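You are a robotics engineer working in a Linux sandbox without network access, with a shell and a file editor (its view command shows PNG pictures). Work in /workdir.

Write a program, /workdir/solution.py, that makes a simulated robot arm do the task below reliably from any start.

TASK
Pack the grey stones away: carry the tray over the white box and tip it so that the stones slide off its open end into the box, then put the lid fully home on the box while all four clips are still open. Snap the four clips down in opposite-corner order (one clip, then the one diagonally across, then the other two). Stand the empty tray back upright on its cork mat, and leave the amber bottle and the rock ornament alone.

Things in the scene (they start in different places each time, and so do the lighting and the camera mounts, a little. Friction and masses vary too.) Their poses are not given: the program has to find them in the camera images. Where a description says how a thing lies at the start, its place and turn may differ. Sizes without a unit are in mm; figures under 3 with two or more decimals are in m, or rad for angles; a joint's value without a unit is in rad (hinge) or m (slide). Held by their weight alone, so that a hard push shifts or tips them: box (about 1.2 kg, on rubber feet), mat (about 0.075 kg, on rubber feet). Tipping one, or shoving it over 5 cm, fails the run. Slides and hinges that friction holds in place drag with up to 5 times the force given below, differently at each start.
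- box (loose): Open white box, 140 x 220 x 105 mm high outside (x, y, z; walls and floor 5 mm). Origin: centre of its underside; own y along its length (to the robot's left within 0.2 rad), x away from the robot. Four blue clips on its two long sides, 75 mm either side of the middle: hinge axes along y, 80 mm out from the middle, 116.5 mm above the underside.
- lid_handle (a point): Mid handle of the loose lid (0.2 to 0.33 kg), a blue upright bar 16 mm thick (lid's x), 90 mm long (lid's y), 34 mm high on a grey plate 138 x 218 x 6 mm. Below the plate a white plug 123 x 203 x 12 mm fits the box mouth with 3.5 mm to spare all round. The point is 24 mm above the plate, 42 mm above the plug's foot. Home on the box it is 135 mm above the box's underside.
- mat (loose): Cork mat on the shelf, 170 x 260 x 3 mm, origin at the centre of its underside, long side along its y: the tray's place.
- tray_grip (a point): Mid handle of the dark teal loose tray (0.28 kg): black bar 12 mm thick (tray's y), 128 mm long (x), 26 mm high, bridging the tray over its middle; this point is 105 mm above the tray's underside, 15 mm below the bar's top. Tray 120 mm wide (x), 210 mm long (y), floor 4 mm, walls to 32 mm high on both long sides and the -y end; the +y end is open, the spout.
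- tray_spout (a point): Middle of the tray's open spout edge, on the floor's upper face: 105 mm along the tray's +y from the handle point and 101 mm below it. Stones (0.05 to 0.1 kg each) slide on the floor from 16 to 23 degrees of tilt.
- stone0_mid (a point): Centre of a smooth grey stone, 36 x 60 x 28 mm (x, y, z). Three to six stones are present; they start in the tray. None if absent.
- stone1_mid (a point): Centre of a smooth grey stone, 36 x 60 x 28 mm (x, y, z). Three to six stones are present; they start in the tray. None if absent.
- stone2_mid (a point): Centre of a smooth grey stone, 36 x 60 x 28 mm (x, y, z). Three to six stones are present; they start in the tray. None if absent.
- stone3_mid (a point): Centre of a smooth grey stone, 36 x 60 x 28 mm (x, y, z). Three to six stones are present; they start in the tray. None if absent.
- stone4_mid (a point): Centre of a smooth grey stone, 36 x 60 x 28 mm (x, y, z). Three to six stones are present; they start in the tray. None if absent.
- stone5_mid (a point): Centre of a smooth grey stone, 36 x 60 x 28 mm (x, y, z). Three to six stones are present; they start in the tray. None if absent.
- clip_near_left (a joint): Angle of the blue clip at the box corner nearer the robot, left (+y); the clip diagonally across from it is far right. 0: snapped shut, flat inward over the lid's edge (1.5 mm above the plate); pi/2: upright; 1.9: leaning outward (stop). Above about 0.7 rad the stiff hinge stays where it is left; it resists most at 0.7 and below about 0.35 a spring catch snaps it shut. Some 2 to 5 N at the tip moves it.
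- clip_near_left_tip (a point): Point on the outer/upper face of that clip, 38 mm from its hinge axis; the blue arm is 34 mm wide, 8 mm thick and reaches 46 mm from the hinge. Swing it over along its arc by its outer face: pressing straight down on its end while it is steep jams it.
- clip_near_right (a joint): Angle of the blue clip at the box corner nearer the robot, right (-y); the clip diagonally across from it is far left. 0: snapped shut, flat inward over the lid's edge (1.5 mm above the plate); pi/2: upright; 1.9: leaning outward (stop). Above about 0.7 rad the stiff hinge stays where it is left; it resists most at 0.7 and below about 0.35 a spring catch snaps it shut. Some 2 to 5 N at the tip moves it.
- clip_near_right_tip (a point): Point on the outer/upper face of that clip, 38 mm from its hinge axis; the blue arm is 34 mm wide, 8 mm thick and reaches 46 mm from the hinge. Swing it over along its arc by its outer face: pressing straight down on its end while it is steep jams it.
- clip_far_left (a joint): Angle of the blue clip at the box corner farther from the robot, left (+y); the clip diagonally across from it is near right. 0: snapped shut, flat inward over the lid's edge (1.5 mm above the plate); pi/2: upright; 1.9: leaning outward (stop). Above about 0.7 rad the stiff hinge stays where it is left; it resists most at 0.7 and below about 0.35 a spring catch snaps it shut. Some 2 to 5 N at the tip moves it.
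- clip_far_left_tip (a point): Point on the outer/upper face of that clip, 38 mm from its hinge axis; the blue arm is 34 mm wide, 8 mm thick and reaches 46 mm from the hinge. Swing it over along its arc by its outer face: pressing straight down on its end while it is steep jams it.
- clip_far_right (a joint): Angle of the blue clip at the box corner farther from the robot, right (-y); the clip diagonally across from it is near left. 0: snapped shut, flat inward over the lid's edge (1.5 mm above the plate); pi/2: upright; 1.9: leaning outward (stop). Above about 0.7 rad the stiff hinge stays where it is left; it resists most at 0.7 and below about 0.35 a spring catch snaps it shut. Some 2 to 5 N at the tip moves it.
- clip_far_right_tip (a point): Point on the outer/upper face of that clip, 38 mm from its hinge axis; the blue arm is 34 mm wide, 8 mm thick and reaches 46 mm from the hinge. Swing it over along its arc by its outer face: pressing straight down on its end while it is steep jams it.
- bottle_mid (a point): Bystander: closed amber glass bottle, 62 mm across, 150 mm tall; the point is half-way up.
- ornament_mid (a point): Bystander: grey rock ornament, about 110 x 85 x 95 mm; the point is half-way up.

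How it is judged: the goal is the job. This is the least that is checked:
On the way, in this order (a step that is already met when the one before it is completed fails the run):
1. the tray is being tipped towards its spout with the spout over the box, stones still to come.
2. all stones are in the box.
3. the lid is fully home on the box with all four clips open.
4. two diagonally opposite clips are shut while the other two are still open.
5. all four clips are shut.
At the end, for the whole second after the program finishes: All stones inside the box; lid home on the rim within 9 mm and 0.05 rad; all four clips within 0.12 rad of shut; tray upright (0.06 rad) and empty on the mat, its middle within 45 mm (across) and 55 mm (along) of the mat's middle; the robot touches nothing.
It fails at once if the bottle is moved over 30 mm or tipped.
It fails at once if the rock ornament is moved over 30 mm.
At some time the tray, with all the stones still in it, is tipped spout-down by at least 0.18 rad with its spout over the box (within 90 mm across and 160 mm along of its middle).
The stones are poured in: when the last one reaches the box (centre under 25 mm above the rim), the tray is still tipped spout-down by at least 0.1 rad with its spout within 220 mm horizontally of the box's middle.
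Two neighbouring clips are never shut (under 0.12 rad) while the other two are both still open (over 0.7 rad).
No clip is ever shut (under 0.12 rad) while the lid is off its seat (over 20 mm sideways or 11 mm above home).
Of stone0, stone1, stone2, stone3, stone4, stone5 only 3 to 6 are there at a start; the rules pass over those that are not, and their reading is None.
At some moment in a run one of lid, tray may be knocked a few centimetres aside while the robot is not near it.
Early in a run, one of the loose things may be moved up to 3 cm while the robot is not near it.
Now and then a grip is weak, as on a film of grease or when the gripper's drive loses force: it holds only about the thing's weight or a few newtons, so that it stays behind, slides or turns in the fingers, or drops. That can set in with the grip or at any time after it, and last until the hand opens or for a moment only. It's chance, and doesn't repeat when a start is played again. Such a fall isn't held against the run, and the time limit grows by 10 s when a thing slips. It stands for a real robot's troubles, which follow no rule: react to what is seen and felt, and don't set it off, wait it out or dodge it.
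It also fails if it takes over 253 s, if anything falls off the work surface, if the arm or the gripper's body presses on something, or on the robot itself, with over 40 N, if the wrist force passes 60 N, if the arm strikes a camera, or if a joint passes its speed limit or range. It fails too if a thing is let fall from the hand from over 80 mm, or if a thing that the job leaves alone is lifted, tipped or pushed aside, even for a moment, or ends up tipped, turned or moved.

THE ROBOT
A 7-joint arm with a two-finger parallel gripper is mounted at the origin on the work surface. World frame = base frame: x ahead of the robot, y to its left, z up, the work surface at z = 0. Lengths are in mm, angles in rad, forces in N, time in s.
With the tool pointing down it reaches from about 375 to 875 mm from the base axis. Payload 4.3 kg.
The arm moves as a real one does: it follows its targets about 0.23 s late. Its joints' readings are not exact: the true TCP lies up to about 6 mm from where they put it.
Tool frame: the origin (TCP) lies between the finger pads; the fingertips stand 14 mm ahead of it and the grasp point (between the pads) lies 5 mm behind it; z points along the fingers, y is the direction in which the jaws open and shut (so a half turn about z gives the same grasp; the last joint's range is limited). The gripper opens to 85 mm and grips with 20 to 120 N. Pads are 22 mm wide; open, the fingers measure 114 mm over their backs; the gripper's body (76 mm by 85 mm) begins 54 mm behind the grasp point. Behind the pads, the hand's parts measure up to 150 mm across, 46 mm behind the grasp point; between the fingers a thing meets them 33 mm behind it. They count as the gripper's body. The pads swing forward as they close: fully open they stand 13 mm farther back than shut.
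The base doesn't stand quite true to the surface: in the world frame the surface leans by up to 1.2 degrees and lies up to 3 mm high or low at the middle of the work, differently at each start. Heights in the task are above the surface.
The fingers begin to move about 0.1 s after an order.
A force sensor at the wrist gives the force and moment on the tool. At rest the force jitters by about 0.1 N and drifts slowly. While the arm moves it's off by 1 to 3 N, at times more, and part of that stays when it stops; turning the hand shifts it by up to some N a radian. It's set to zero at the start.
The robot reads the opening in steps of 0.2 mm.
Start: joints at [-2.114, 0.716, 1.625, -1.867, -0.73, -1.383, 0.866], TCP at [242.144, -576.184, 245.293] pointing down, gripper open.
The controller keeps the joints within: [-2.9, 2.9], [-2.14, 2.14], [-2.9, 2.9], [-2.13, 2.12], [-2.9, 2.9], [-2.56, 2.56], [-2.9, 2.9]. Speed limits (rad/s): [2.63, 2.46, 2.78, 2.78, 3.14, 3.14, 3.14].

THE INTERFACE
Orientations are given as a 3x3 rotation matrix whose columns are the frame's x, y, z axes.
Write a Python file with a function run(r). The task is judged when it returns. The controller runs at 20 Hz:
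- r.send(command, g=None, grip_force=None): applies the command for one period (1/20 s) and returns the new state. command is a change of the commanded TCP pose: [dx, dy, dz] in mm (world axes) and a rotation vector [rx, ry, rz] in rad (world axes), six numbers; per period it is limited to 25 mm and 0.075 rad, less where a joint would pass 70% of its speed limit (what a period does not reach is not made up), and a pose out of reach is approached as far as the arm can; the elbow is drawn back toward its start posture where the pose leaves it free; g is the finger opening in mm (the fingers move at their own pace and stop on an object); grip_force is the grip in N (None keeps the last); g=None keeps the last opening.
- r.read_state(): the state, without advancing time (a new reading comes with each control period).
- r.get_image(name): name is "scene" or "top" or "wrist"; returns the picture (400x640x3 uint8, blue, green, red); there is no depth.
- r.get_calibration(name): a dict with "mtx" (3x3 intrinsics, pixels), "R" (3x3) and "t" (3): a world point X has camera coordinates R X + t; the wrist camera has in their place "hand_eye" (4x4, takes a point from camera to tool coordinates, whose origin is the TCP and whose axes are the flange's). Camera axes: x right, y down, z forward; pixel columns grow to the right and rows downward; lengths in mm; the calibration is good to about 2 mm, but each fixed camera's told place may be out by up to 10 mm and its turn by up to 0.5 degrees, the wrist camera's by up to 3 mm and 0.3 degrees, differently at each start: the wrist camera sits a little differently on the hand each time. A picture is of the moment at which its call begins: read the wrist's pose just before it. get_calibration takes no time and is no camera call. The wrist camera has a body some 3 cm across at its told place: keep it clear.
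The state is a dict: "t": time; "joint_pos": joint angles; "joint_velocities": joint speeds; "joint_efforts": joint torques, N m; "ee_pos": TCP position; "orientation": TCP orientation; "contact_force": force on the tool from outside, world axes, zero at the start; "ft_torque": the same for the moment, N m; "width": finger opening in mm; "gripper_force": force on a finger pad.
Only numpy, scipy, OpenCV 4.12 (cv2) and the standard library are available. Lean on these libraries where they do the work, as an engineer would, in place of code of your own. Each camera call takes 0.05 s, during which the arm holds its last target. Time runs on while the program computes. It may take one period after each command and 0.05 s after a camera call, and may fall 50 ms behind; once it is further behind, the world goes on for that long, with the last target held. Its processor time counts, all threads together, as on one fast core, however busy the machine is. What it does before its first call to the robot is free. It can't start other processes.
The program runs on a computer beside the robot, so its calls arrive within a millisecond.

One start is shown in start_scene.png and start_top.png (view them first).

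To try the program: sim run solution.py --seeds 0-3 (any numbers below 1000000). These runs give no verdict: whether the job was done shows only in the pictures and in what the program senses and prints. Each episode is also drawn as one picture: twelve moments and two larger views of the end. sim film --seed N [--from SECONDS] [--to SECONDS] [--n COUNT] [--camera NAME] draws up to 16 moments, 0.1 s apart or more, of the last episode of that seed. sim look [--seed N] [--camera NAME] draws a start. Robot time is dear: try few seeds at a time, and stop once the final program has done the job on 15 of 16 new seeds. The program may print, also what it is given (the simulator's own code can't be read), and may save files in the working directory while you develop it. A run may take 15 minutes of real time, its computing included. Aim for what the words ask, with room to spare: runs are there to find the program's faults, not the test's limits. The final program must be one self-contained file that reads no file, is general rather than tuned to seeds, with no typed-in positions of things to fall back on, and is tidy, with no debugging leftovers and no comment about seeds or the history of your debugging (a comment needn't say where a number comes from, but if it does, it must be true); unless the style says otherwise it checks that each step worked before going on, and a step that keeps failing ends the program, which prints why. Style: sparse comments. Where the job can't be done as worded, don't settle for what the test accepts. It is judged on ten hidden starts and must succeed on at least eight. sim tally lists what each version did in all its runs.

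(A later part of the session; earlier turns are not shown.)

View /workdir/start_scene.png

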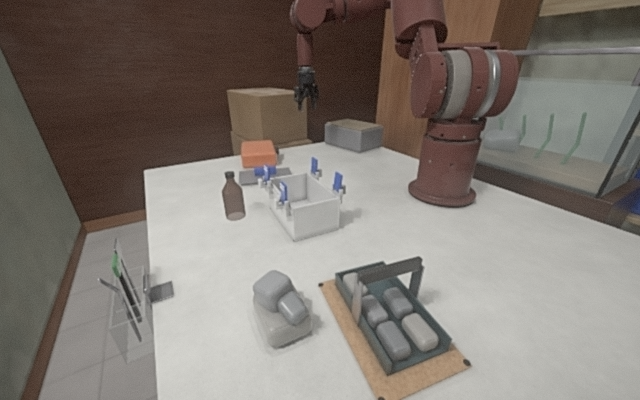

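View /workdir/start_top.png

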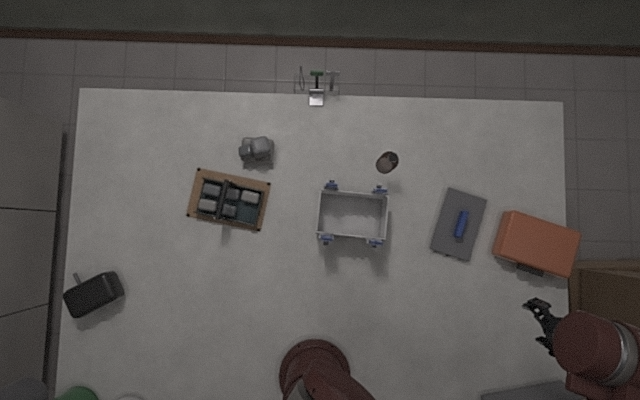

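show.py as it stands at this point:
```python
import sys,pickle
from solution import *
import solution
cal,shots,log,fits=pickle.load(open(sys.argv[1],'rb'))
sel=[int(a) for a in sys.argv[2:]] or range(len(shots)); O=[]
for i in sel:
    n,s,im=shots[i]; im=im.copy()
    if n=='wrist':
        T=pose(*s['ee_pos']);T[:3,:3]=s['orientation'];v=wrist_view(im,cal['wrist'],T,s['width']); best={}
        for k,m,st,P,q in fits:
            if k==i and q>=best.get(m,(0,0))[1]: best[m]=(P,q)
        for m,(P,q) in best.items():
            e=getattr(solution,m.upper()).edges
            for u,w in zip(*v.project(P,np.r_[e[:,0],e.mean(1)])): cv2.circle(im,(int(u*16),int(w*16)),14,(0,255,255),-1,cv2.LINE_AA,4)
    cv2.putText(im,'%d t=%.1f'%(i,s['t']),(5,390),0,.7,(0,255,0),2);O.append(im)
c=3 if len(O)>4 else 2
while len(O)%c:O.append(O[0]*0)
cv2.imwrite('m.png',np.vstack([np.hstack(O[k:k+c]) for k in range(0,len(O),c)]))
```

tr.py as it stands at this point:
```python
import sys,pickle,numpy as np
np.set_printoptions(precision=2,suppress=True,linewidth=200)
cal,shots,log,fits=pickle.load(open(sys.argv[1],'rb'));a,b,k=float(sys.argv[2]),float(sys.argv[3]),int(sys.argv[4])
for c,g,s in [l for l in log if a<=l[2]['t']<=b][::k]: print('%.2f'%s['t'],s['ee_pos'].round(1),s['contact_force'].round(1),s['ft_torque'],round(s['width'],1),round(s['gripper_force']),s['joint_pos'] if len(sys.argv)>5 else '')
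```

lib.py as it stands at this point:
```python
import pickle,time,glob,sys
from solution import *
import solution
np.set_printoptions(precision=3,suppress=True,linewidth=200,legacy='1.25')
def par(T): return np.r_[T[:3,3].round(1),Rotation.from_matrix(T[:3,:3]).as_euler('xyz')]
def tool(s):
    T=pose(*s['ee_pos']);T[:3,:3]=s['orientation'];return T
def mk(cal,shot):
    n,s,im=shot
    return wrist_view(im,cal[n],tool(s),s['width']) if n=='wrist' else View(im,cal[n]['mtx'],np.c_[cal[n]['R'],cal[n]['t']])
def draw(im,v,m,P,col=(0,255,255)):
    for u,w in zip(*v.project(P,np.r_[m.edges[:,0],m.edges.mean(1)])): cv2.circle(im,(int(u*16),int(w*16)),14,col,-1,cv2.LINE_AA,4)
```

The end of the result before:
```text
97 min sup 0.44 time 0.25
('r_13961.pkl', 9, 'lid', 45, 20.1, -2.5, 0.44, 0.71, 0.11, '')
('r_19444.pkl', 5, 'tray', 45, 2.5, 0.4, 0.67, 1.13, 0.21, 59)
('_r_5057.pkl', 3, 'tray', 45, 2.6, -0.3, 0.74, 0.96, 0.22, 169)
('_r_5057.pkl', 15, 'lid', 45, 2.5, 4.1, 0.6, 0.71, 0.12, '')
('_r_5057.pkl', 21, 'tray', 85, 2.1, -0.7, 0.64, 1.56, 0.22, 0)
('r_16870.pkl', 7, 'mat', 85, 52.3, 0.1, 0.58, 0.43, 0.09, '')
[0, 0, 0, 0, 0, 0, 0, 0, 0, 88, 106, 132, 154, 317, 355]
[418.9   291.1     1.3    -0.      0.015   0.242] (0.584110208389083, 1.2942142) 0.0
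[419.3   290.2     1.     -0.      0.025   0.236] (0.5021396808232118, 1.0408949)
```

```bash
cd /workdir; cat > pk.py <<'E'
import sys,pickle,re,numpy as np
for f in re.findall(r'd/r_\d+.pkl',open(sys.argv[1]).read()):
    log=pickle.load(open(f,'rb'))[2];F=np.array([np.linalg.norm(l[2]['contact_force']) for l in log]);o=[]
    while F.max()>11:
        i=F.argmax();o.append((round(log[i][2]['t'],1),round(F[i])));F[max(0,i-40):i+40]=0
    print(f,sorted(o))
E
sim run dev.py --seeds 7,9,11,12 > o.txt; cat o.txt; python3 pk.py o.txt
```

```text
seed 7: ran (102.94 s, 2.79 s of it while the program computed)
  peaks (forces smoothed over 0.04 s; joint_speed as a share of its limit): {'wrist_N': 16.14, 'joint_speed': 0.47}
  printed:
    d/r_13961.pkl
       loc 1 4.8 box [568.9   -40.5     0.1     0.001  -0.003  -0.09 ] 0.69 0.95
       4.8 s  done: find the things
       loc 2 7.4 tray [ 414.8   -417.1     -5.3      0.01    -0.005    0.312] 0.71 1.24
       loc 2 7.4 mat [ 416.4   -416.6     -8.9      0.006   -0.004    0.214] 0.89 0.85
       loc 3 9.8 tray [ 416.5   -416.4     -2.8     -0.004   -0.012    0.314] 0.8 1.0
       fit 4 13.5 tray [ 416.7   -415.3      7.3      0.017   -0.008    0.316] 0.8
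       fit 5 16.9 tray [ 554.4   -185.8    180.3      0.001   -0.002   -0.094] 0.88
       loc 5 16.9 box [565.9   -35.      0.1     0.001  -0.003  -0.088] 0.7 0.48
       fit 6 26.4 tray [ 416.6   -416.7     35.9     -0.015   -0.006    0.216] 0.84
       touch after 6.9 [-1.2 -1.3  4.5 65.4 93.9 55.8]
       loc 7 33.6 tray [ 414.2   -417.7     -4.8      0.009    0.008    0.214] 0.71 1.58
       loc 7 33.6 mat [ 416.5   -416.4     -9.1      0.007   -0.003    0.214] 0.89 0.91
       stones 0
      33.6 s  done: pour the stones and stand the tray on its mat
       loc 8 36.9 box [568.1   -39.9    -0.5     0.003  -0.     -0.09 ] 0.73 0.96
      clip 1.65  clip 1.75  clip 1.60  clip 1.50
       loc 9 39.5 lid [421.9   256.7    -1.4    -0.001  -0.005  -1.034] 0.74 1.0
       loc 10 43.2 lid [422.6   260.8    -0.3     0.011  -0.01   -1.033] 0.64 0.71
       fit 11 46.9 lid [421.9   261.2    10.4     0.011  -0.005  -1.029] 0.75
       fit 12 50.4 lid [567.6   -39.8   182.1     0.001   0.017  -0.091] 0.76
       touch after 18.9 [  0.   -1.2   4.4 256.1 197.5  32.3]
       loc 13 62.6 lid [568.4   -42.2    89.9     0.008  -0.005  -0.083] 0.75 1.0
      62.6 s  done: put the lid home
      clip 0.35  clip 0.25  clip 1.75  clip 1.45
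       loc 14 80.6 lid [565.3   -43.1    91.5     0.007  -0.011  -0.105] 0.72 1.0
      80.6 s  done: shut one diagonal pair of clips
      clip 0.35  clip 0.35  clip 0.05  clip 0.15
       loc 15 98.6 lid [565.3   -43.2    91.8     0.009  -0.008  -0.106] 0.7 1.0
      98.6 s  done: shut all four clips
       loc 16 101.2 tray [ 414.6   -417.8     -5.6      0.012   -0.008    0.212] 0.68 1.59
       loc 16 101.2 mat [ 416.5   -416.4     -9.1      0.006   -0.003    0.214] 0.92 0.91
       stones 0
     101.2 s  done: leave the empty tray on its mat
seed 9: ran (130.27 s, 3.27 s of it while the program computed)
  peaks (forces smoothed over 0.04 s; joint_speed as a share of its limit): {'wrist_N': 13.08, 'joint_speed': 0.44}
  printed:
    d/r_32177.pkl
       loc 1 5.1 box [560.4   -78.9     0.5    -0.008   0.002   0.129] 0.77 0.98
       5.1 s  done: find the things
       loc 2 8.3 tray [470.9   271.      0.8    -0.008   0.012   0.231] 0.66 1.06
       loc 2 8.3 mat [465.9   253.6    -1.6    -0.003   0.009   0.269] 0.79 0.71
       loc 3 11.2 tray [470.6   271.8     1.8    -0.003   0.007   0.233] 0.67 1.04
       fit 4 15.0 tray [470.5   271.2     8.7    -0.017   0.008   0.235] 0.64
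       fit 5 19.8 tray [ 581.8   -221.5    182.9     -0.011   -0.001    0.128] 0.73
       loc 5 19.8 box [556.9   -78.8     0.4    -0.008   0.003   0.13 ] 0.72 0.52
       fit 6 31.0 tray [464.6   252.6    42.4    -0.001   0.008   0.27 ] 0.65
       touch after 9.4 [ -0.6   1.2   4.4  21.8  90.7 -10.7]
       loc 7 39.3 tray [419.1   290.4     1.      0.      0.014   0.238] 0.6 1.3
       loc 7 39.3 mat [459.1   258.5    -1.6    -0.      0.009   0.265] 0.51 0.52
       stones 0
       loc 8 42.5 tray [419.4   291.1     2.2    -0.001   0.011   0.236] 0.63 1.19
       fit 9 46.2 tray [419.1   290.6    11.9    -0.013   0.011   0.24 ] 0.61
       fit 10 50.1 tray [459.6   259.2    43.3    -0.001   0.016   0.262] 0.63
       touch after 8.6 [ 0.4  2.2  4.6  2.6 37.  -7.1]
       loc 11 58.1 tray [460.2   256.      0.9    -0.009   0.015   0.266] 0.62 1.32
       loc 11 58.1 mat [458.4   259.1    -2.7    -0.002   0.011   0.264] 0.79 0.74
       stones 0
      58.1 s  done: pour the stones and stand the tray on its mat
       loc 12 61.3 box [559.2   -78.4    -0.3    -0.008   0.003   0.129] 0.82 0.98
      clip 1.70  clip 1.75  clip 1.75  clip 1.55
       loc 13 64.8 lid [ 537.9   -320.      -3.2     -0.009   -0.002   -1.556] 0.6 1.0
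       loc 14 67.5 lid [ 539.3   -320.      -1.7     -0.003   -0.006   -1.559] 0.6 0.71
       fit 15 71.1 lid [ 539.3   -320.9     10.8     -0.002   -0.003   -1.557] 0.6
       fit 16 75.2 lid [559.1   -78.    177.7    -0.011   0.      0.131] 0.78
       touch after 19.8 [  0.5  -0.3   4.6 294.2 225.   -8. ]
       loc 17 88.3 lid [558.2   -77.3    89.7    -0.003   0.01    0.143] 0.64 1.0
      88.3 s  done: put the lid home
      clip 0.30  clip 0.30  clip 1.80  clip 1.55
       loc 18 107.5 lid [557.7   -79.2    94.4     0.001   0.006   0.115] 0.58 1.0
     107.5 s  done: shut one diagonal pair of clips
      clip 0.15  clip 0.25  clip 0.10  clip 0.20
       loc 19 125.4 lid [559.8   -77.7    92.9    -0.008   0.003   0.127] 0.61 1.0
     125.4 s  done: shut all four clips
       loc 20 128.5 tray [461.1   255.8     1.1    -0.01    0.011   0.267] 0.65 1.31
       loc 20 128.5 mat [459.6   258.7    -2.1    -0.002   0.01    0.265] 0.8 0.74
       stones 0
     128.5 s  done: leave the empty tray on its mat
seed 11: ran (138.56 s, 3.36 s of it while the program computed)
  peaks (forces smoothed over 0.04 s; joint_speed as a share of its limit): {'wrist_N': 12.14, 'joint_speed': 0.45}
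  printed:
    d/r_32605.pkl
       loc 1 4.7 box [525.5   -60.4    -3.8    -0.001  -0.003  -0.173] 0.54 0.92
       4.7 s  done: find the things
       loc 2 8.1 tray [509.    278.7    -3.3    -0.006   0.013  -0.172] 0.7 1.29
       loc 2 8.1 mat [518.2   287.7    -8.5    -0.007  -0.003  -0.204] 0.91 0.61
       loc 3 10.4 tray [509.8   280.2    -2.6    -0.008  -0.01   -0.171] 0.74 1.03
       fit 4 14.2 tray [509.9   279.2     7.5    -0.011  -0.008  -0.17 ] 0.73
       fit 5 18.7 tray [ 500.5   -202.3    176.7     -0.001   -0.003   -0.172] 0.74
       loc 5 18.7 box [518.3   -56.8    -5.     -0.001  -0.004  -0.173] 0.67 0.59
       fit 6 29.4 tray [518.9   287.6    36.6    -0.012  -0.006  -0.204] 0.77
       touch after 7.4 [ -0.7   1.4   4.3 -48.3 113.8 -44.6]
       loc 7 36.8 tray [569.3   296.8    -3.7    -0.002  -0.01   -0.149] 0.66 1.57
       loc 7 36.8 mat [519.6   287.9    -8.     -0.005   0.001  -0.202] 0.69 0.51
       stones 0
       loc 8 39.7 tray [569.9   298.1    -1.7    -0.005  -0.009  -0.152] 0.78 1.32
       fit 9 43.4 tray [570.1   297.3     7.9    -0.008  -0.008  -0.151] 0.74
       fit 10 47.1 tray [519.9   287.5    36.4    -0.007  -0.001  -0.203] 0.8
       touch after 7.4 [  -2.     1.     5.6 -131.   239.1  -40.2]
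       loc 11 54.6 tray [519.4   285.4    -3.1    -0.013   0.004  -0.204] 0.73 1.53
       loc 11 54.6 mat [519.9   287.9    -8.1    -0.002  -0.004  -0.204] 0.89 0.93
       stones 0
      54.6 s  done: pour the stones and stand the tray on its mat
       loc 12 57.9 box [526.4   -60.5    -3.7    -0.001  -0.005  -0.173] 0.56 0.91
      clip 1.45  clip 1.55  clip 1.75  clip 1.65
       loc 13 60.9 lid [ 407.1   -361.4     -5.2     -0.002    0.006    1.43 ] 0.78 1.0
       loc 14 63.8 lid [ 409.2   -358.8     -4.5     -0.005    0.009    1.429] 0.78 0.71
       fit 15 67.4 lid [ 409.2   -359.7      5.6     -0.004    0.005    1.428] 0.79
       fit 16 71.2 lid [527.1   -61.    180.4    -0.001  -0.001   2.972] 0.76
       touch after 9.0 [ -1.2   0.2   5.  185.3 -47.2  20.2]
       touch after 10.1 [  -0.5    1.5    4.6 -227.3  -31.3  -19.3]
       touch after 21.0 [ -1.6   0.3   5.7 202.9 -96.2  22.4]
       loc 17 95.0 lid [523.1   -60.2    85.5     0.005   0.01    2.966] 0.73 1.0
      95.0 s  done: put the lid home
      clip 0.20  clip 0.25  clip 1.80  clip 1.65
       loc 18 113.2 lid [524.8   -61.9    85.5     0.01    0.003   2.971] 0.67 1.0
     113.2 s  done: shut one diagonal pair of clips
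      clip 0.25  clip 0.05  clip 0.10  clip 0.35
       loc 19 133.4 lid [528.6   -59.3    90.3    -0.006   0.019   3.001] 0.59 1.0
     133.4 s  done: shut all four clips
       loc 20 136.8 tray [518.7   285.2    -4.6    -0.005  -0.004  -0.202] 0.64 1.55
       loc 20 136.8 mat [519.4   288.     -8.1    -0.005  -0.     -0.204] 0.92 0.93
       stones 0
     136.8 s  done: leave the empty tray on its mat
seed 12: ran (116.07 s, 3.32 s of it while the program computed)
  peaks (forces smoothed over 0.04 s; joint_speed as a share of its limit): {'wrist_N': 13.56, 'joint_speed': 0.43}
  printed:
    d/r_11223.pkl
       loc 1 4.9 box [549.9    91.4     2.3    -0.004  -0.005  -0.113] 0.82 1.0
       4.9 s  done: find the things
       loc 2 8.2 tray [ 604.1   -250.       7.7     -0.005   -0.01    -0.221] 0.79 1.12
       loc 2 8.2 mat [ 612.3   -248.8      4.6     -0.003   -0.003   -0.215] 0.77 0.74
       loc 3 11.0 tray [ 605.4   -250.1     10.      -0.002   -0.019   -0.221] 0.77 0.97
       fit 4 14.8 tray [ 604.2   -249.4     10.5     -0.003   -0.02    -0.222] 0.74
       touch after 7.8 None
      18.5 s  the grip on the tray is weak
       loc 5 20.3 tray [ 602.6   -249.7      8.1     -0.001    0.004   -0.223] 0.8 1.12
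       loc 5 20.3 mat [ 612.5   -249.1      5.      -0.003   -0.003   -0.215] 0.77 0.72
       loc 6 22.5 tray [ 604.1   -249.8     10.      -0.002   -0.02    -0.222] 0.79 0.94
       fit 7 26.2 tray [ 604.1   -249.3     20.3     -0.      -0.02    -0.222] 0.82
       fit 8 29.3 tray [532.9   -52.    183.     -0.004  -0.004  -0.114] 0.87
       loc 8 29.3 box [548.7    93.1     1.3    -0.005  -0.006  -0.113] 0.73 0.7
       fit 9 38.2 tray [ 613.5   -249.3     50.5     -0.009   -0.007   -0.214] 0.76
       touch after 7.0 [-0.6  1.5  4.1 -8.3 25.8 -3.7]
       loc 10 45.4 tray [ 611.4   -249.9      9.1      0.001    0.003   -0.215] 0.78 1.43
       loc 10 45.4 mat [ 612.7   -249.1      5.5     -0.003   -0.003   -0.214] 0.78 0.96
       stones 0
      45.4 s  done: pour the stones and stand the tray on its mat
       loc 11 48.9 box [549.9    91.6     2.2    -0.007  -0.007  -0.112] 0.87 1.0
      clip 1.80  clip 1.75  clip 1.80  clip 1.65
       loc 12 51.2 lid [492.5   389.8    -6.5    -0.008  -0.002   0.685] 0.59 1.0
       loc 13 53.6 lid [491.4   392.7    -2.2    -0.011  -0.004   0.681] 0.67 0.71
       fit 14 57.3 lid [490.5   392.7     6.4    -0.021  -0.      0.68 ] 0.78
       fit 15 60.7 lid [549.5    92.3   180.3    -0.004  -0.013  -0.112] 0.79
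       touch after 21.3 [-1.4  0.2  4.9 -8.9 -3.6 -6. ]
       loc 16 74.0 lid [548.7    90.8    92.3     0.002  -0.008  -0.111] 0.74 1.0
      74.0 s  done: put the lid home
      clip 0.35  clip 0.25  clip 1.90  clip 1.60
       loc 17 91.8 lid [548.2    90.1    93.1    -0.002  -0.007  -0.124] 0.75 1.0
      91.8 s  done: shut one diagonal pair of clips
      clip 0.35  clip 0.30  clip 0.10  clip 0.00
       loc 18 111.0 lid [548.5    89.7    92.5    -0.003  -0.01   -0.124] 0.69 1.0
     111.0 s  done: shut all four clips
       loc 19 114.3 tray [ 610.9   -249.4      8.7     -0.001    0.005   -0.214] 0.79 1.43
       loc 19 114.3 mat [ 612.2   -248.6      4.9     -0.009   -0.002   -0.214] 0.77 0.96
       stones 0
     114.3 s  done: leave the empty tray on its mat
seed 7 drawn, picture: /workdir/pics/film_17_7.png
seed 9 drawn, picture: /workdir/pics/film_17_9.png
seed 11 drawn, picture: /workdir/pics/film_17_11.png
seed 12 drawn, picture: /workdir/pics/film_17_12.png
4 run
d/r_13961.pkl [(70.0, 13), (76.6, 17)]
d/r_32177.pkl [(103.3, 12), (114.7, 14)]
d/r_32605.pkl [(51.9, 12), (102.7, 13), (120.9, 13), (129.2, 13)]
d/r_11223.pkl [(81.1, 11), (87.5, 14)]
```

```bash
cd /workdir; for f in $(grep -o 'd/r_[0-9]*.pkl' o.txt); do cp $f old/c_$(basename $f); done; python3 show.py d/r_32605.pkl 1 5 12 16 17 19; cp m.png a.png;  python3 show.py d/r_13961.pkl 5 8 13 14 15 16; python3 -c "
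import cv2,numpy as np
cv2.imwrite('m.png',np.vstack([cv2.imread(f) for f in ('a.png','m.png')]))"; python3 tr.py d/r_13961.pkl 75 78.2 2; python3 tr.py d/r_11223.pkl 13 16 3
```

View /workdir/m.png

View /workdir/pics/film_17_11.png

```text
75.00 [ 675.8 -125.4  158.6] [ 0.1  0.2 -0.3] [-0.   -0.01 -0.  ] 0.0 0 
75.10 [ 674.5 -125.2  159.6] [-0.  -0.1 -0.3] [ 0.01  0.   -0.  ] 0.0 0 
75.20 [ 672.4 -124.8  160.4] [-0.3 -0.1 -0.2] [ 0. -0.  0.] 0.0 0 
75.30 [ 669.7 -124.4  160.7] [ 0.5 -0.2  0.4] [0.   0.   0.01] 0.0 0 
75.40 [ 666.7 -124.1  162. ] [ 0.4 -0.4  0. ] [ 0. -0. -0.] 0.0 0 
75.50 [ 663.4 -124.2  164.2] [ 3.7 -0.1 -3.6] [-0.11 -0.77 -0.01] 0.0 2 
75.60 [ 659.4 -124.6  166.3] [ 3.9 -1.1 -3.9] [-0.12 -0.8  -0.01] 0.0 2 
75.70 [ 654.5 -125.1  167.4] [ 4.7 -1.7 -3.1] [-0.23 -0.84 -0.  ] 0.0 2 
75.80 [ 650.3 -124.7  167.4] [ 4.5 -2.5 -3.4] [-0.53 -0.88  0.  ] -0.0 2 
75.90 [ 646.1 -123.9  167. ] [ 5.3 -3.6  5.3] [-0.52 -0.98  0.01] -0.0 3 
76.00 [ 641.5 -123.2  166.2] [ 5.  -2.1  7.5] [-0.43 -0.84  0.01] -0.0 3 
76.10 [ 637.2 -122.6  164.8] [ 4.3 -0.6  8.5] [-0.08 -0.72 -0.02] -0.0 3 
76.20 [ 633.  -122.1  162.7] [2.4 0.1 8.5] [ 0.07 -0.54 -0.01] -0.0 3 
76.30 [ 629.  -121.7  160.1] [1.6 0.8 9.8] [ 0.2  -0.36 -0.02] -0.0 3 
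76.40 [ 625.6 -121.5  157.4] [0.7 1.4 9.7] [ 0.4  -0.22 -0.03] 0.0 4 
76.50 [ 623.  -121.3  155. ] [ 0.6  3.6 14.5] [ 0.75  0.06 -0.03] 0.0 5 
76.60 [ 621.1 -121.1  153. ] [-0.4  5.  16.4] [ 1.02  0.14 -0.06] 0.0 6 
76.70 [ 619.5 -121.1  150.9] [-0.7  4.8 13.3] [ 0.98  0.18 -0.04] 0.0 5 
76.80 [ 618.  -121.   148.5] [-1.7  4.8 12.2] [ 0.93  0.38 -0.03] 0.0 5 
76.90 [ 616.8 -120.9  146.2] [-3.4  4.5 11. ] [ 0.91  0.61 -0.03] 0.0 4 
77.00 [ 615.9 -120.9  144.4] [-3.1  4.3  9.6] [ 0.97  0.62 -0.03] 0.0 4 
77.10 [ 615.5 -121.   143.4] [-2.6  4.6  8.9] [ 0.96  0.58 -0.03] 0.0 4 
77.20 [ 615.5 -120.9  143. ] [-4.5  3.7  9.5] [ 0.74  0.95 -0.02] 0.0 4 
77.30 [ 615.6 -120.8  142.9] [-4.6  2.2  8.9] [ 0.45  0.94 -0.01] 0.0 4 
77.40 [ 615.9 -120.8  143.1] [-2.2  0.7  3.7] [0.07 0.36 0.01] 0.0 1 
77.50 [ 616.4 -120.5  144.6] [ 0.   0.5 -0. ] [-0.01 -0.04  0.  ] 0.0 0 
77.60 [ 612.5 -119.5  152.1] [ 0.6  0.2 -2.9] [-0.01  0.02 -0.01] 0.0 0 
77.70 [ 613.  -118.8  169.9] [-1.5 -0.4 -0.7] [0.01 0.04 0.01] 0.0 0 
77.80 [ 617.5 -119.8  191.7] [1.9 0.4 0.9] [-0.01 -0.    0.  ] 0.0 0 
77.90 [ 619.6 -121.   206.7] [-0.2 -0.2  0.4] [-0.   -0.01 -0.01] 6.0 0 
78.00 [ 618.4 -121.5  210.8] [-0.2 -0.1  0.5] [0.01 0.03 0.01] 20.8 0 
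78.10 [ 616.5 -121.4  211.5] [-0.6 -0.5  0.7] [-0.01  0.01 -0.  ] 35.8 0 
78.20 [ 615.4 -119.8  213.4] [ 0.  -0.6 -0.1] [-0.01  0.   -0.  ] 50.7 0 
13.02 [ 603.6 -249.6  107.8] [-0.2  0.3  0.1] [-0.   -0.01  0.02] 20.2 0 
13.17 [ 603.8 -249.2  107.6] [-0.4  0.1  0.1] [ 0.   -0.    0.02] 20.0 0 
13.32 [ 605.  -247.9  108.5] [-0.2  0.6 -0.4] [-0.   -0.02  0.02] 18.1 0 
13.47 [ 604.7 -248.   109.3] [-0.6  0.2 -0.1] [ 0.01 -0.    0.02] 15.0 0 
13.62 [ 604.2 -249.1  110. ] [ 0.6  2.5 -1.3] [ 0.4  -0.11  0.01] 11.9 1 
13.77 [ 603.4 -249.2  110.6] [-0.5 -0.4 -7.3] [0.01 0.01 0.01] 11.7 20 
13.92 [ 603.  -249.   112.2] [-0.1  1.7 -1.2] [ 0.11 -0.01  0.01] 11.7 19 
14.07 [ 603.  -249.   114.1] [ 0.6  0.9 -1.1] [ 0.03 -0.03 -0.03] 11.7 12 
14.22 [ 602.6 -248.9  115.2] [ 1.   1.2 -1. ] [ 0.09 -0.07 -0.06] 11.7 11 
14.37 [ 602.7 -248.9  116.3] [-0.   1.8 -0.8] [ 0.31 -0.   -0.03] 11.7 11 
14.52 [ 603.5 -249.3  118. ] [-0.1  2.5 -0.5] [ 0.32 -0.03  0.02] 11.7 10 
14.67 [ 603.7 -249.5  118.7] [ 0.5  2.5 -1.3] [ 0.3  -0.08  0.02] 11.7 11 
14.87 [ 603.6 -249.7  119. ] [ 0.2  2.5 -1. ] [ 0.33 -0.08  0.01] 11.7 12 
15.02 [ 603.6 -249.7  119.2] [ 0.3  2.  -1.2] [ 0.33 -0.08  0.  ] 11.7 12 
15.17 [ 603.6 -249.7  119.4] [ 0.2  2.5 -1. ] [ 0.35 -0.07  0.  ] 11.7 12 
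15.32 [ 603.6 -249.7  119.5] [0.2 1.7 1. ] [ 0.23 -0.09  0.02] 11.7 12 
15.47 [ 603.3 -249.6  118.7] [-0.2  1.1  1.3] [-0.03  0.02  0.05] 11.7 12 
15.62 [ 603.8 -249.7  117.9] [-0.4  1.4  1.4] [0.05 0.05 0.06] 11.7 13 
15.77 [ 604.1 -249.8  117.5] [-0.8  2.   1.1] [0.13 0.06 0.07] 11.7 13 
15.92 [ 604.3 -249.9  117.3] [-0.8  2.5  1.2] [0.26 0.07 0.09] 11.7 13
```

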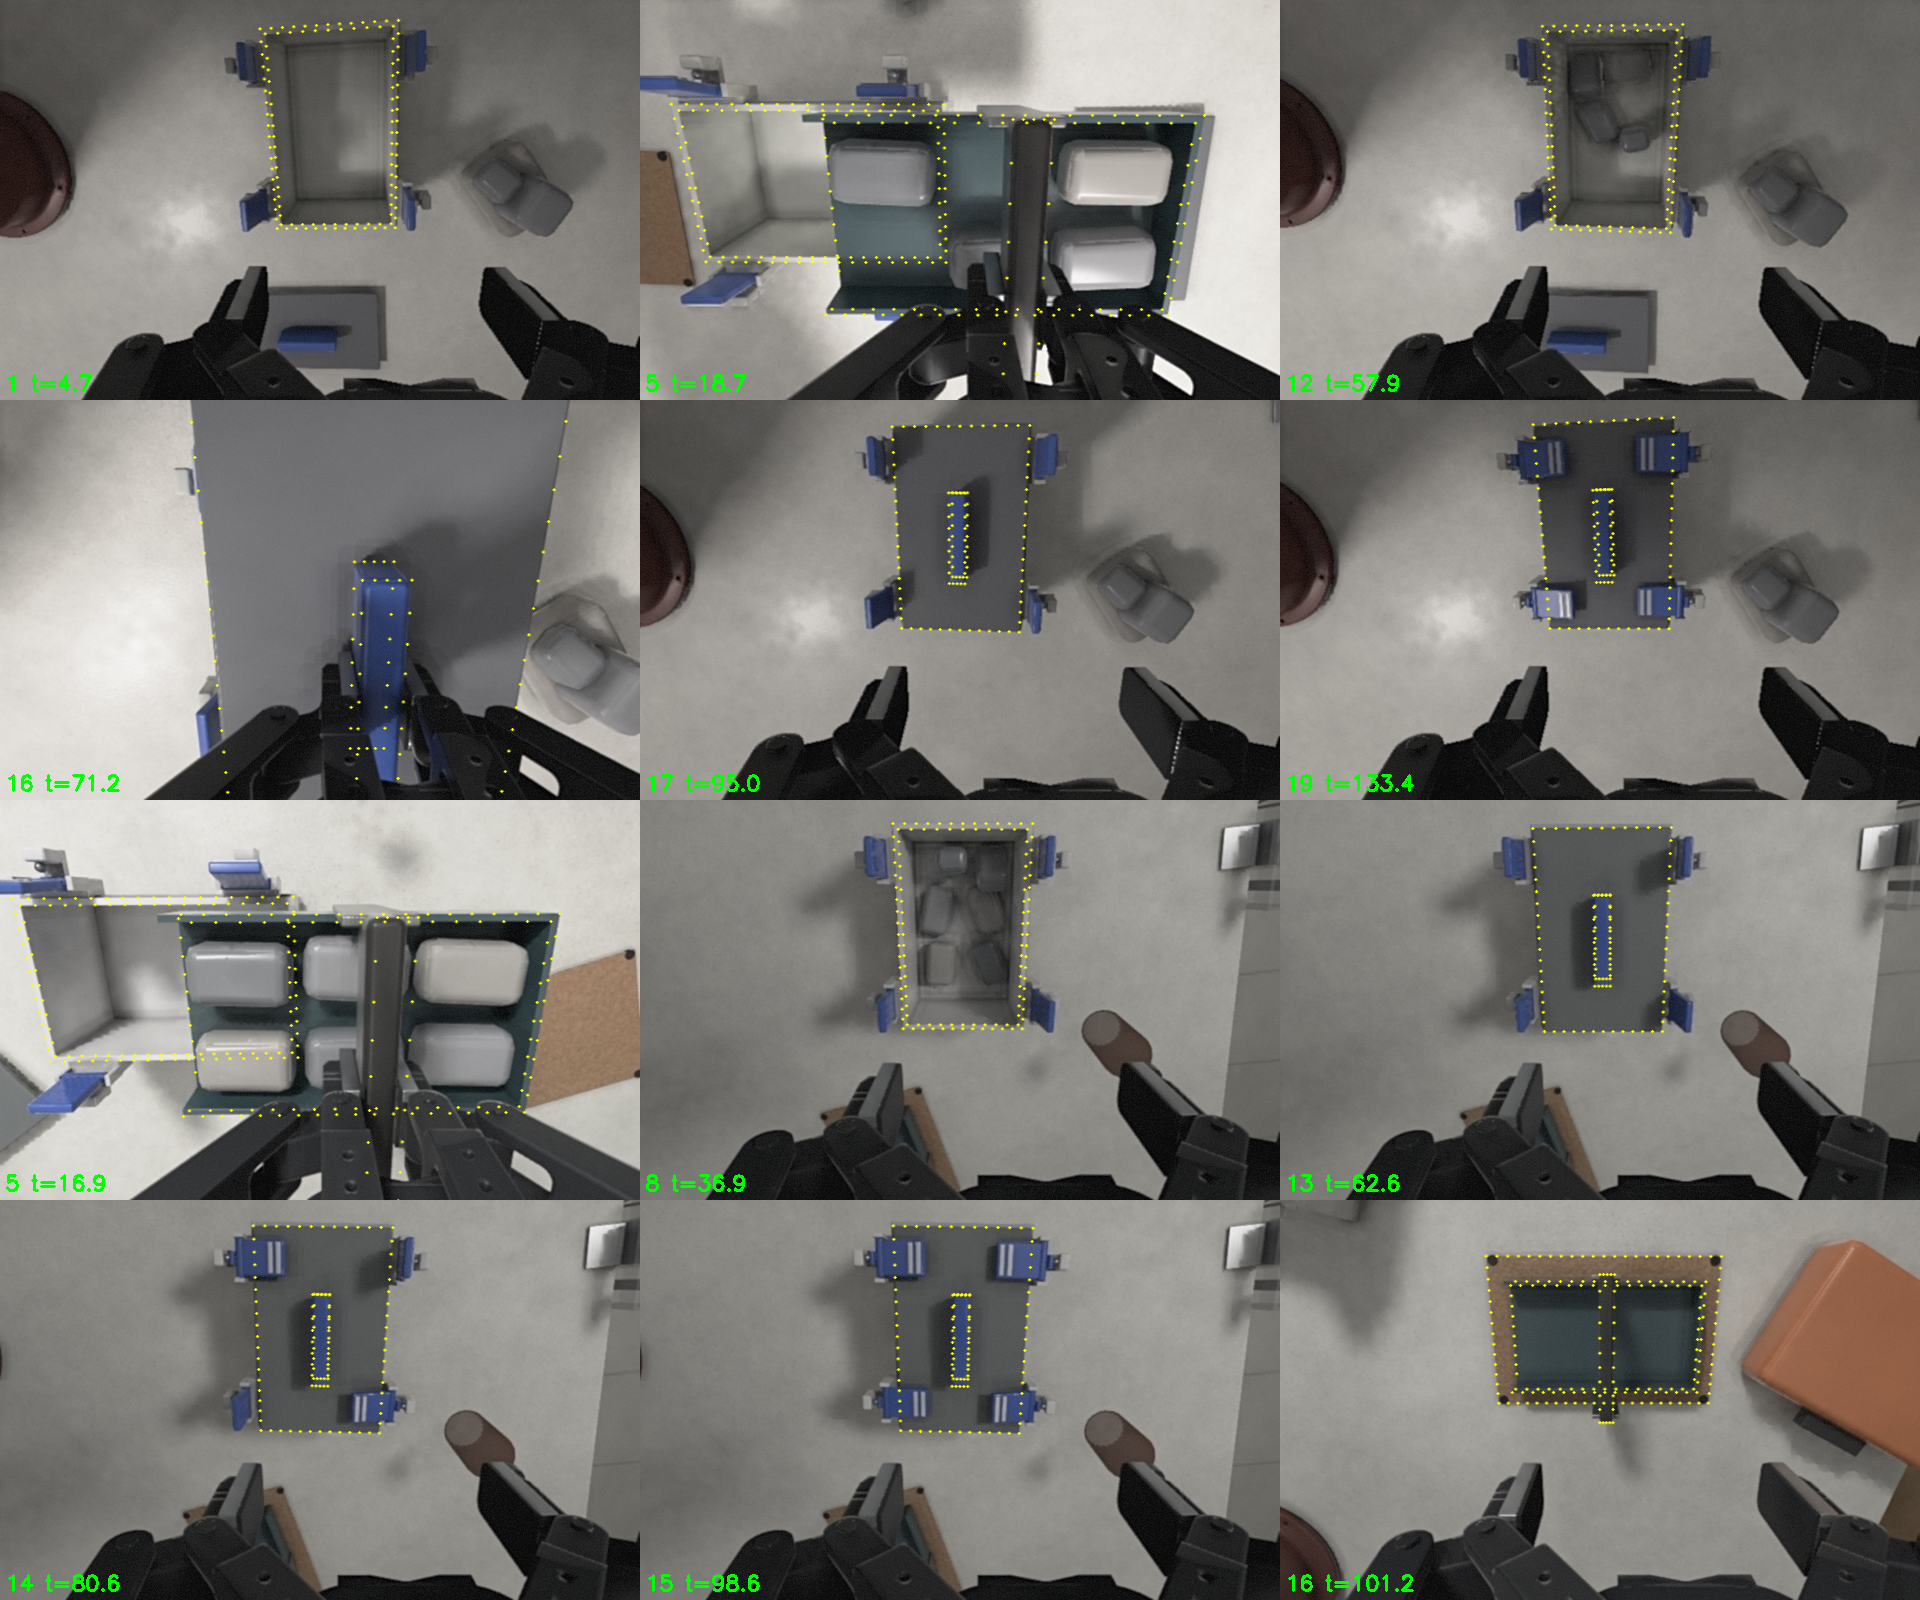

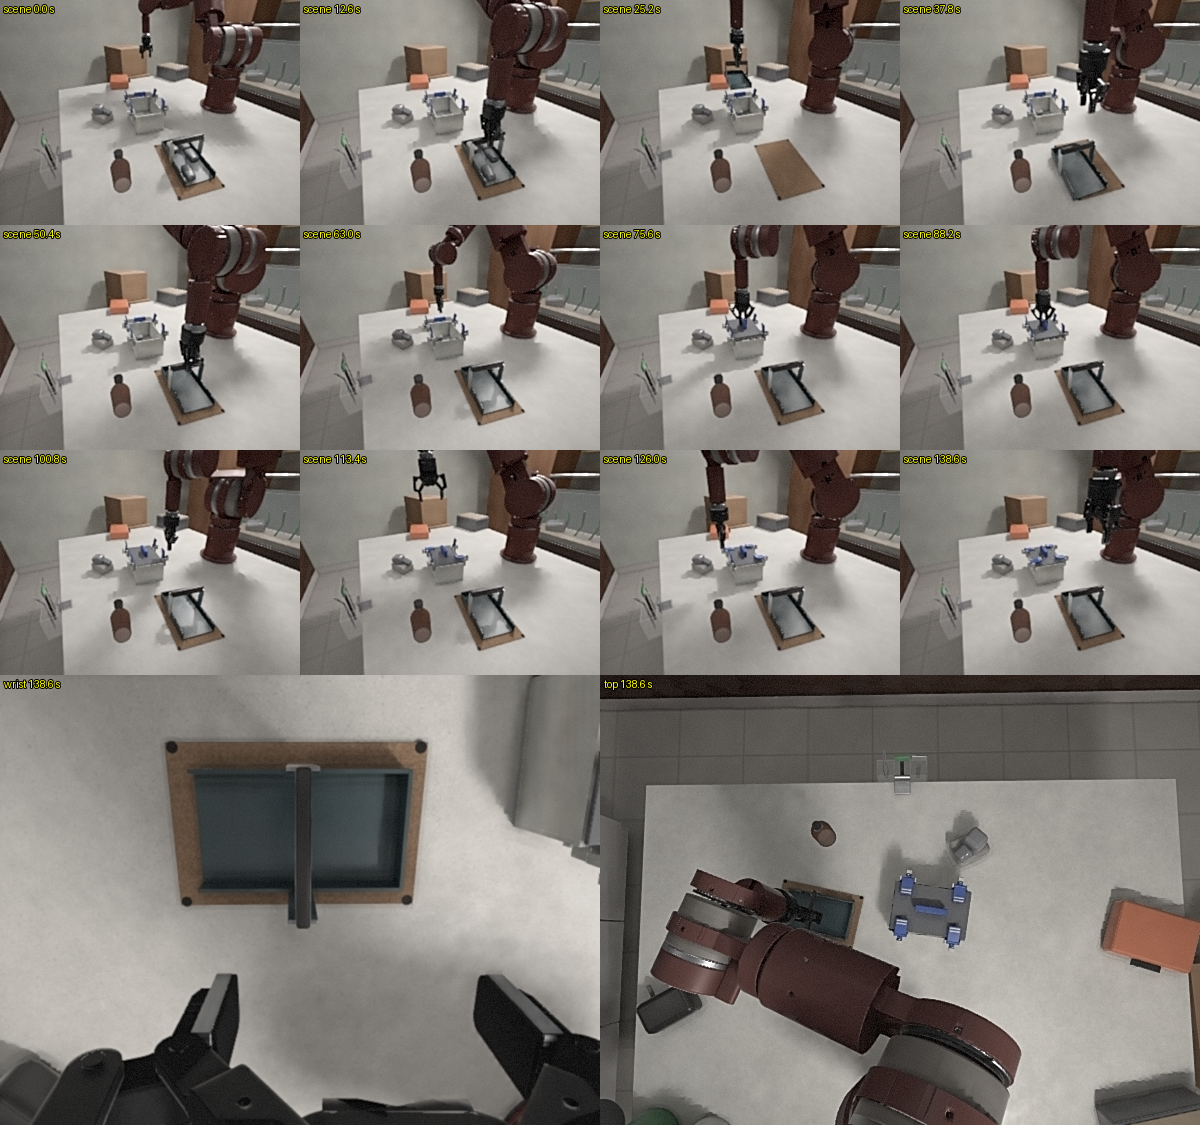

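```bash
cd /workdir; cat > clipf.py <<'E'
from lib import *
for f in sys.argv[1:]:
    cal,shots,log,fits=pickle.load(open(f,'rb'));B=[P for k,m,st,P,q in fits if m=='box' and q>10]
    box=B[-1];print(f)
    for c in CLIP_ORDER:
        H=hinge(box,c);R=[]
        for _,_,s in log:
            p=apply(inv(H),s['ee_pos'])+[11,0,-14]
            if s['width']<1 and abs(p[1])<8 and -35<p[0]<45 and p[2]<43:R.append(np.r_[p,H[:3,:3].T@s['contact_force']])
        if not R:continue
        R=np.array(R);i=R[:,2].argmin();R=R[:i+1];th=np.arctan2(R[:,2],R[:,0])-.11
        print(c,'end',R[-1,:3].round(1),' '.join('%.1f:(%.0f,%.0f)'%(a,*R[np.abs(th-a).argmin(),[3,5]]) for a in (1.8,1.6,1.4,1.2,1,.8,.6,.5,.4,.3)),'last',R[-1,3:].round(1))
E
python3 clipf.py old/c_*.pkl old/b_r_8060.pkl old/b_r_16870.pkl
cat > t7.py <<'E'
from lib import *
from multiprocessing import Pool
def one(f):
    cal,shots,log,fits=pickle.load(open(f,'rb'));K=cal['wrist']['mtx'];o=[]
    for k1 in (-.06,-.04,-.02,0,.02,.04):
        S=[]
        for k,m,st,P,q in fits:
            if q<10.5 or k>13:continue
            n,s,im=shots[k];v=mk(cal,(n,s,cv2.undistort(im,K,np.array([k1,0,0,0.]))));S.append(fit([v],getattr(solution,m.upper()),P,[3,3,5,.015,.015,.02])[1])
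        o.append(round(np.mean(S),3))
    return f,o,K[0,0]
for l in Pool(4).map(one,glob.glob('old/c_*.pkl')+['old/b_r_8060.pkl','old/b_r_16870.pkl']):print(l)
E
OMP_NUM_THREADS=1 python3 t7.py
```

```text
old/c_r_11223.pkl
(-1, 1) end [35.5  0.2 11.1] 1.8:(-3,-3) 1.6:(-3,-3) 1.4:(-4,1) 1.2:(-3,1) 1.0:(-3,4) 0.8:(-2,6) 0.6:(0,10) 0.5:(1,10) 0.4:(2,8) 0.3:(2,7) last [-3.   3.4  3.4]
(1, -1) end [36.   1.4 14.1] 1.8:(-2,-2) 1.6:(-4,-4) 1.4:(-5,6) 1.2:(-4,7) 1.0:(-2,9) 0.8:(-2,8) 0.6:(-5,7) 0.5:(-0,12) 0.4:(3,11) 0.3:(3,9) last [ 2.3 -5.4  8.5]
(-1, -1) end [35.7 -0.1 11.2] 1.8:(-2,-1) 1.6:(-1,-1) 1.4:(-2,-1) 1.2:(-2,-0) 1.0:(-3,0) 0.8:(-1,4) 0.6:(-2,3) 0.5:(-1,3) 0.4:(-1,2) 0.3:(-0,2) last [-1.3 -1.   1.1]
(1, 1) end [35.9  0.1 10.5] 1.8:(1,-0) 1.6:(-1,-2) 1.4:(-1,3) 1.2:(-1,2) 1.0:(-2,1) 0.8:(-1,-0) 0.6:(-1,5) 0.5:(-2,6) 0.4:(2,5) 0.3:(3,4) last [1.3 1.2 1.8]
old/c_r_13961.pkl
(-1, 1) end [35.1  0.2 11.1] 1.8:(-1,0) 1.6:(-0,-1) 1.4:(-5,8) 1.2:(-3,8) 1.0:(-2,8) 0.8:(-1,8) 0.6:(1,12) 0.5:(3,11) 0.4:(2,9) 0.3:(3,8) last [2.3 0.7 5.2]
(1, -1) end [36.4  0.9 13.1] 1.8:(-4,-4) 1.6:(-4,-4) 1.4:(-5,-3) 1.2:(-5,7) 1.0:(-4,9) 0.8:(-2,10) 0.6:(-0,14) 0.5:(1,14) 0.4:(2,12) 0.3:(4,11) last [ 4.8 -1.9  8.9]
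(-1, -1) end [35.8  0.  11.2] 1.8:(-1,0) 1.6:(-2,-2) 1.4:(-3,-1) 1.2:(-2,-0) 1.0:(-1,0) 0.8:(-1,2) 0.6:(0,5) 0.5:(-3,2) 0.4:(-2,1) 0.3:(-1,0) last [-0.3 -0.   0. ]
(1, 1) end [35.6  0.1 11.1] 1.8:(0,0) 1.6:(-0,-0) 1.4:(-4,3) 1.2:(-3,5) 1.0:(-3,2) 0.8:(-0,7) 0.6:(-4,6) 0.5:(-4,4) 0.4:(-2,4) 0.3:(-2,3) last [-0.9 -1.   1.9]
old/c_r_32177.pkl
(-1, 1) end [35.3 -1.  11.1] 1.8:(-0,-0) 1.6:(-3,-2) 1.4:(-3,-1) 1.2:(-2,2) 1.0:(-2,2) 0.8:(-0,5) 0.6:(-2,9) 0.5:(-0,6) 0.4:(2,6) 0.3:(2,4) last [-2.3 -0.7  0.6]
(1, -1) end [37.7  0.2 12.4] 1.8:(-2,-4) 1.6:(-3,-3) 1.4:(-5,-2) 1.2:(-6,-2) 1.0:(-4,3) 0.8:(-3,5) 0.6:(-1,12) 0.5:(0,9) 0.4:(3,9) 0.3:(4,9) last [2.3 0.1 3.4]
(-1, -1) end [35.9  1.6 10.8] 1.8:(-5,-3) 1.6:(-5,-3) 1.4:(-5,-3) 1.2:(-6,-2) 1.0:(-6,0) 0.8:(-5,2) 0.6:(-3,10) 0.5:(-5,7) 0.4:(-3,5) 0.3:(-1,5) last [-3.8  3.3  3.4]
(1, 1) end [36.1  0.4 10.6] 1.8:(1,-0) 1.6:(-3,-1) 1.4:(-3,-1) 1.2:(-3,-1) 1.0:(-3,0) 0.8:(-4,1) 0.6:(-5,3) 0.5:(-2,5) 0.4:(-2,3) 0.3:(1,4) last [ 0.9 -2.7  2.6]
old/c_r_32605.pkl
(-1, 1) end [34.5 -0.3 11.1] 1.8:(0,0) 1.6:(-0,-0) 1.4:(-7,0) 1.2:(-6,-2) 1.0:(-6,-0) 0.8:(-3,8) 0.6:(-2,9) 0.5:(-1,9) 0.4:(1,8) 0.3:(2,8) last [1.7 3.7 6. ]
(1, -1) end [35.5  0.  11.1] 1.8:(-0,-0) 1.6:(1,1) 1.4:(-1,2) 1.2:(-3,2) 1.0:(-1,4) 0.8:(-1,2) 0.6:(0,7) 0.5:(-0,5) 0.4:(-1,2) 0.3:(-0,2) last [0.3 0.  0.5]
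(-1, -1) end [35.4 -0.  11.1] 1.8:(-3,-2) 1.6:(-3,-3) 1.4:(-5,-3) 1.2:(-4,1) 1.0:(-4,3) 0.8:(-1,7) 0.6:(-0,11) 0.5:(2,11) 0.4:(3,10) 0.3:(3,7) last [-3.5 -0.1  2.5]
(1, 1) end [36.1  0.4 11.8] 1.8:(-1,0) 1.6:(-4,-2) 1.4:(-4,-1) 1.2:(-4,2) 1.0:(-3,5) 0.8:(-4,3) 0.6:(-4,10) 0.5:(-1,7) 0.4:(0,7) 0.3:(0,6) last [ 3.4 -2.   5.2]
old/b_r_8060.pkl
(-1, 1) end [35.8 -0.2 11.3] 1.8:(0,-0) 1.6:(-1,3) 1.4:(-1,1) 1.2:(-2,3) 1.0:(-0,3) 0.8:(-1,3) 0.6:(-1,6) 0.5:(-1,3) 0.4:(-2,1) 0.3:(-0,0) last [ 0.2 -0.4  0.1]
(1, -1) end [35.5  0.1 11.2] 1.8:(-0,0) 1.6:(-1,0) 1.4:(-1,-1) 1.2:(-2,-1) 1.0:(-2,-0) 0.8:(-6,1) 0.6:(-4,1) 0.5:(-2,2) 0.4:(-0,2) 0.3:(-0,1) last [0.1 0.4 0.4]
(-1, -1) end [35.2 -0.7 11.2] 1.8:(0,0) 1.6:(-3,2) 1.4:(-2,4) 1.2:(-1,4) 1.0:(-1,4) 0.8:(0,5) 0.6:(1,11) 0.5:(1,9) 0.4:(2,7) 0.3:(3,4) last [-1.1 -1.1  1.3]
(1, 1) end [35.4 -0.2 11.1] 1.8:(-3,-2) 1.6:(-3,-2) 1.4:(-5,-2) 1.2:(-3,-0) 1.0:(-5,0) 0.8:(-7,2) 0.6:(-5,1) 0.5:(-3,2) 0.4:(-1,3) 0.3:(-1,2) last [-0.   1.5  1.1]
old/b_r_16870.pkl
(-1, 1) end [35.7 -0.8 11.2] 1.8:(1,0) 1.6:(-3,1) 1.4:(-4,-2) 1.2:(-3,1) 1.0:(-2,2) 0.8:(-3,2) 0.6:(1,11) 0.5:(2,9) 0.4:(4,7) 0.3:(4,6) last [-2.3 -2.3  2.2]
(1, -1) end [35.3  0.1 11.1] 1.8:(-1,-1) 1.6:(-1,0) 1.4:(-2,2) 1.2:(-1,2) 1.0:(-2,1) 0.8:(-2,2) 0.6:(-0,5) 0.5:(-1,3) 0.4:(-1,3) 0.3:(-0,2) last [-0.5  0.2 -0. ]
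(-1, -1) end [36.3  0.5 11.3] 1.8:(0,0) 1.6:(-1,-1) 1.4:(-4,0) 1.2:(-3,-1) 1.0:(-4,-1) 0.8:(-4,2) 0.6:(-1,7) 0.5:(1,8) 0.4:(3,8) 0.3:(4,7) last [0.6 3.  3.6]
(1, 1) end [35.5  0.1 11.1] 1.8:(-2,-0) 1.6:(-2,-1) 1.4:(-3,0) 1.2:(-1,1) 1.0:(-2,1) 0.8:(-4,1) 0.6:(-3,3) 0.5:(-2,2) 0.4:(-1,2) 0.3:(-1,1) last [-0.3  0.9 -0.2]
('old/c_r_11223.pkl', [0.701, 0.72, 0.744, 0.758, 0.745, 0.736], 364.99061215574557)
('old/c_r_32605.pkl', [0.661, 0.677, 0.699, 0.712, 0.698, 0.686], 364.99061215574557)
('old/c_r_32177.pkl', [0.624, 0.646, 0.658, 0.673, 0.663, 0.653], 364.99061215574557)
('old/c_r_13961.pkl', [0.682, 0.703, 0.725, 0.744, 0.73, 0.717], 364.99061215574557)
('old/b_r_8060.pkl', [0.654, 0.675, 0.681, 0.696, 0.679, 0.668], 364.99061215574557)
('old/b_r_16870.pkl', [0.658, 0.682, 0.694, 0.716, 0.696, 0.692], 364.99061215574557)
```

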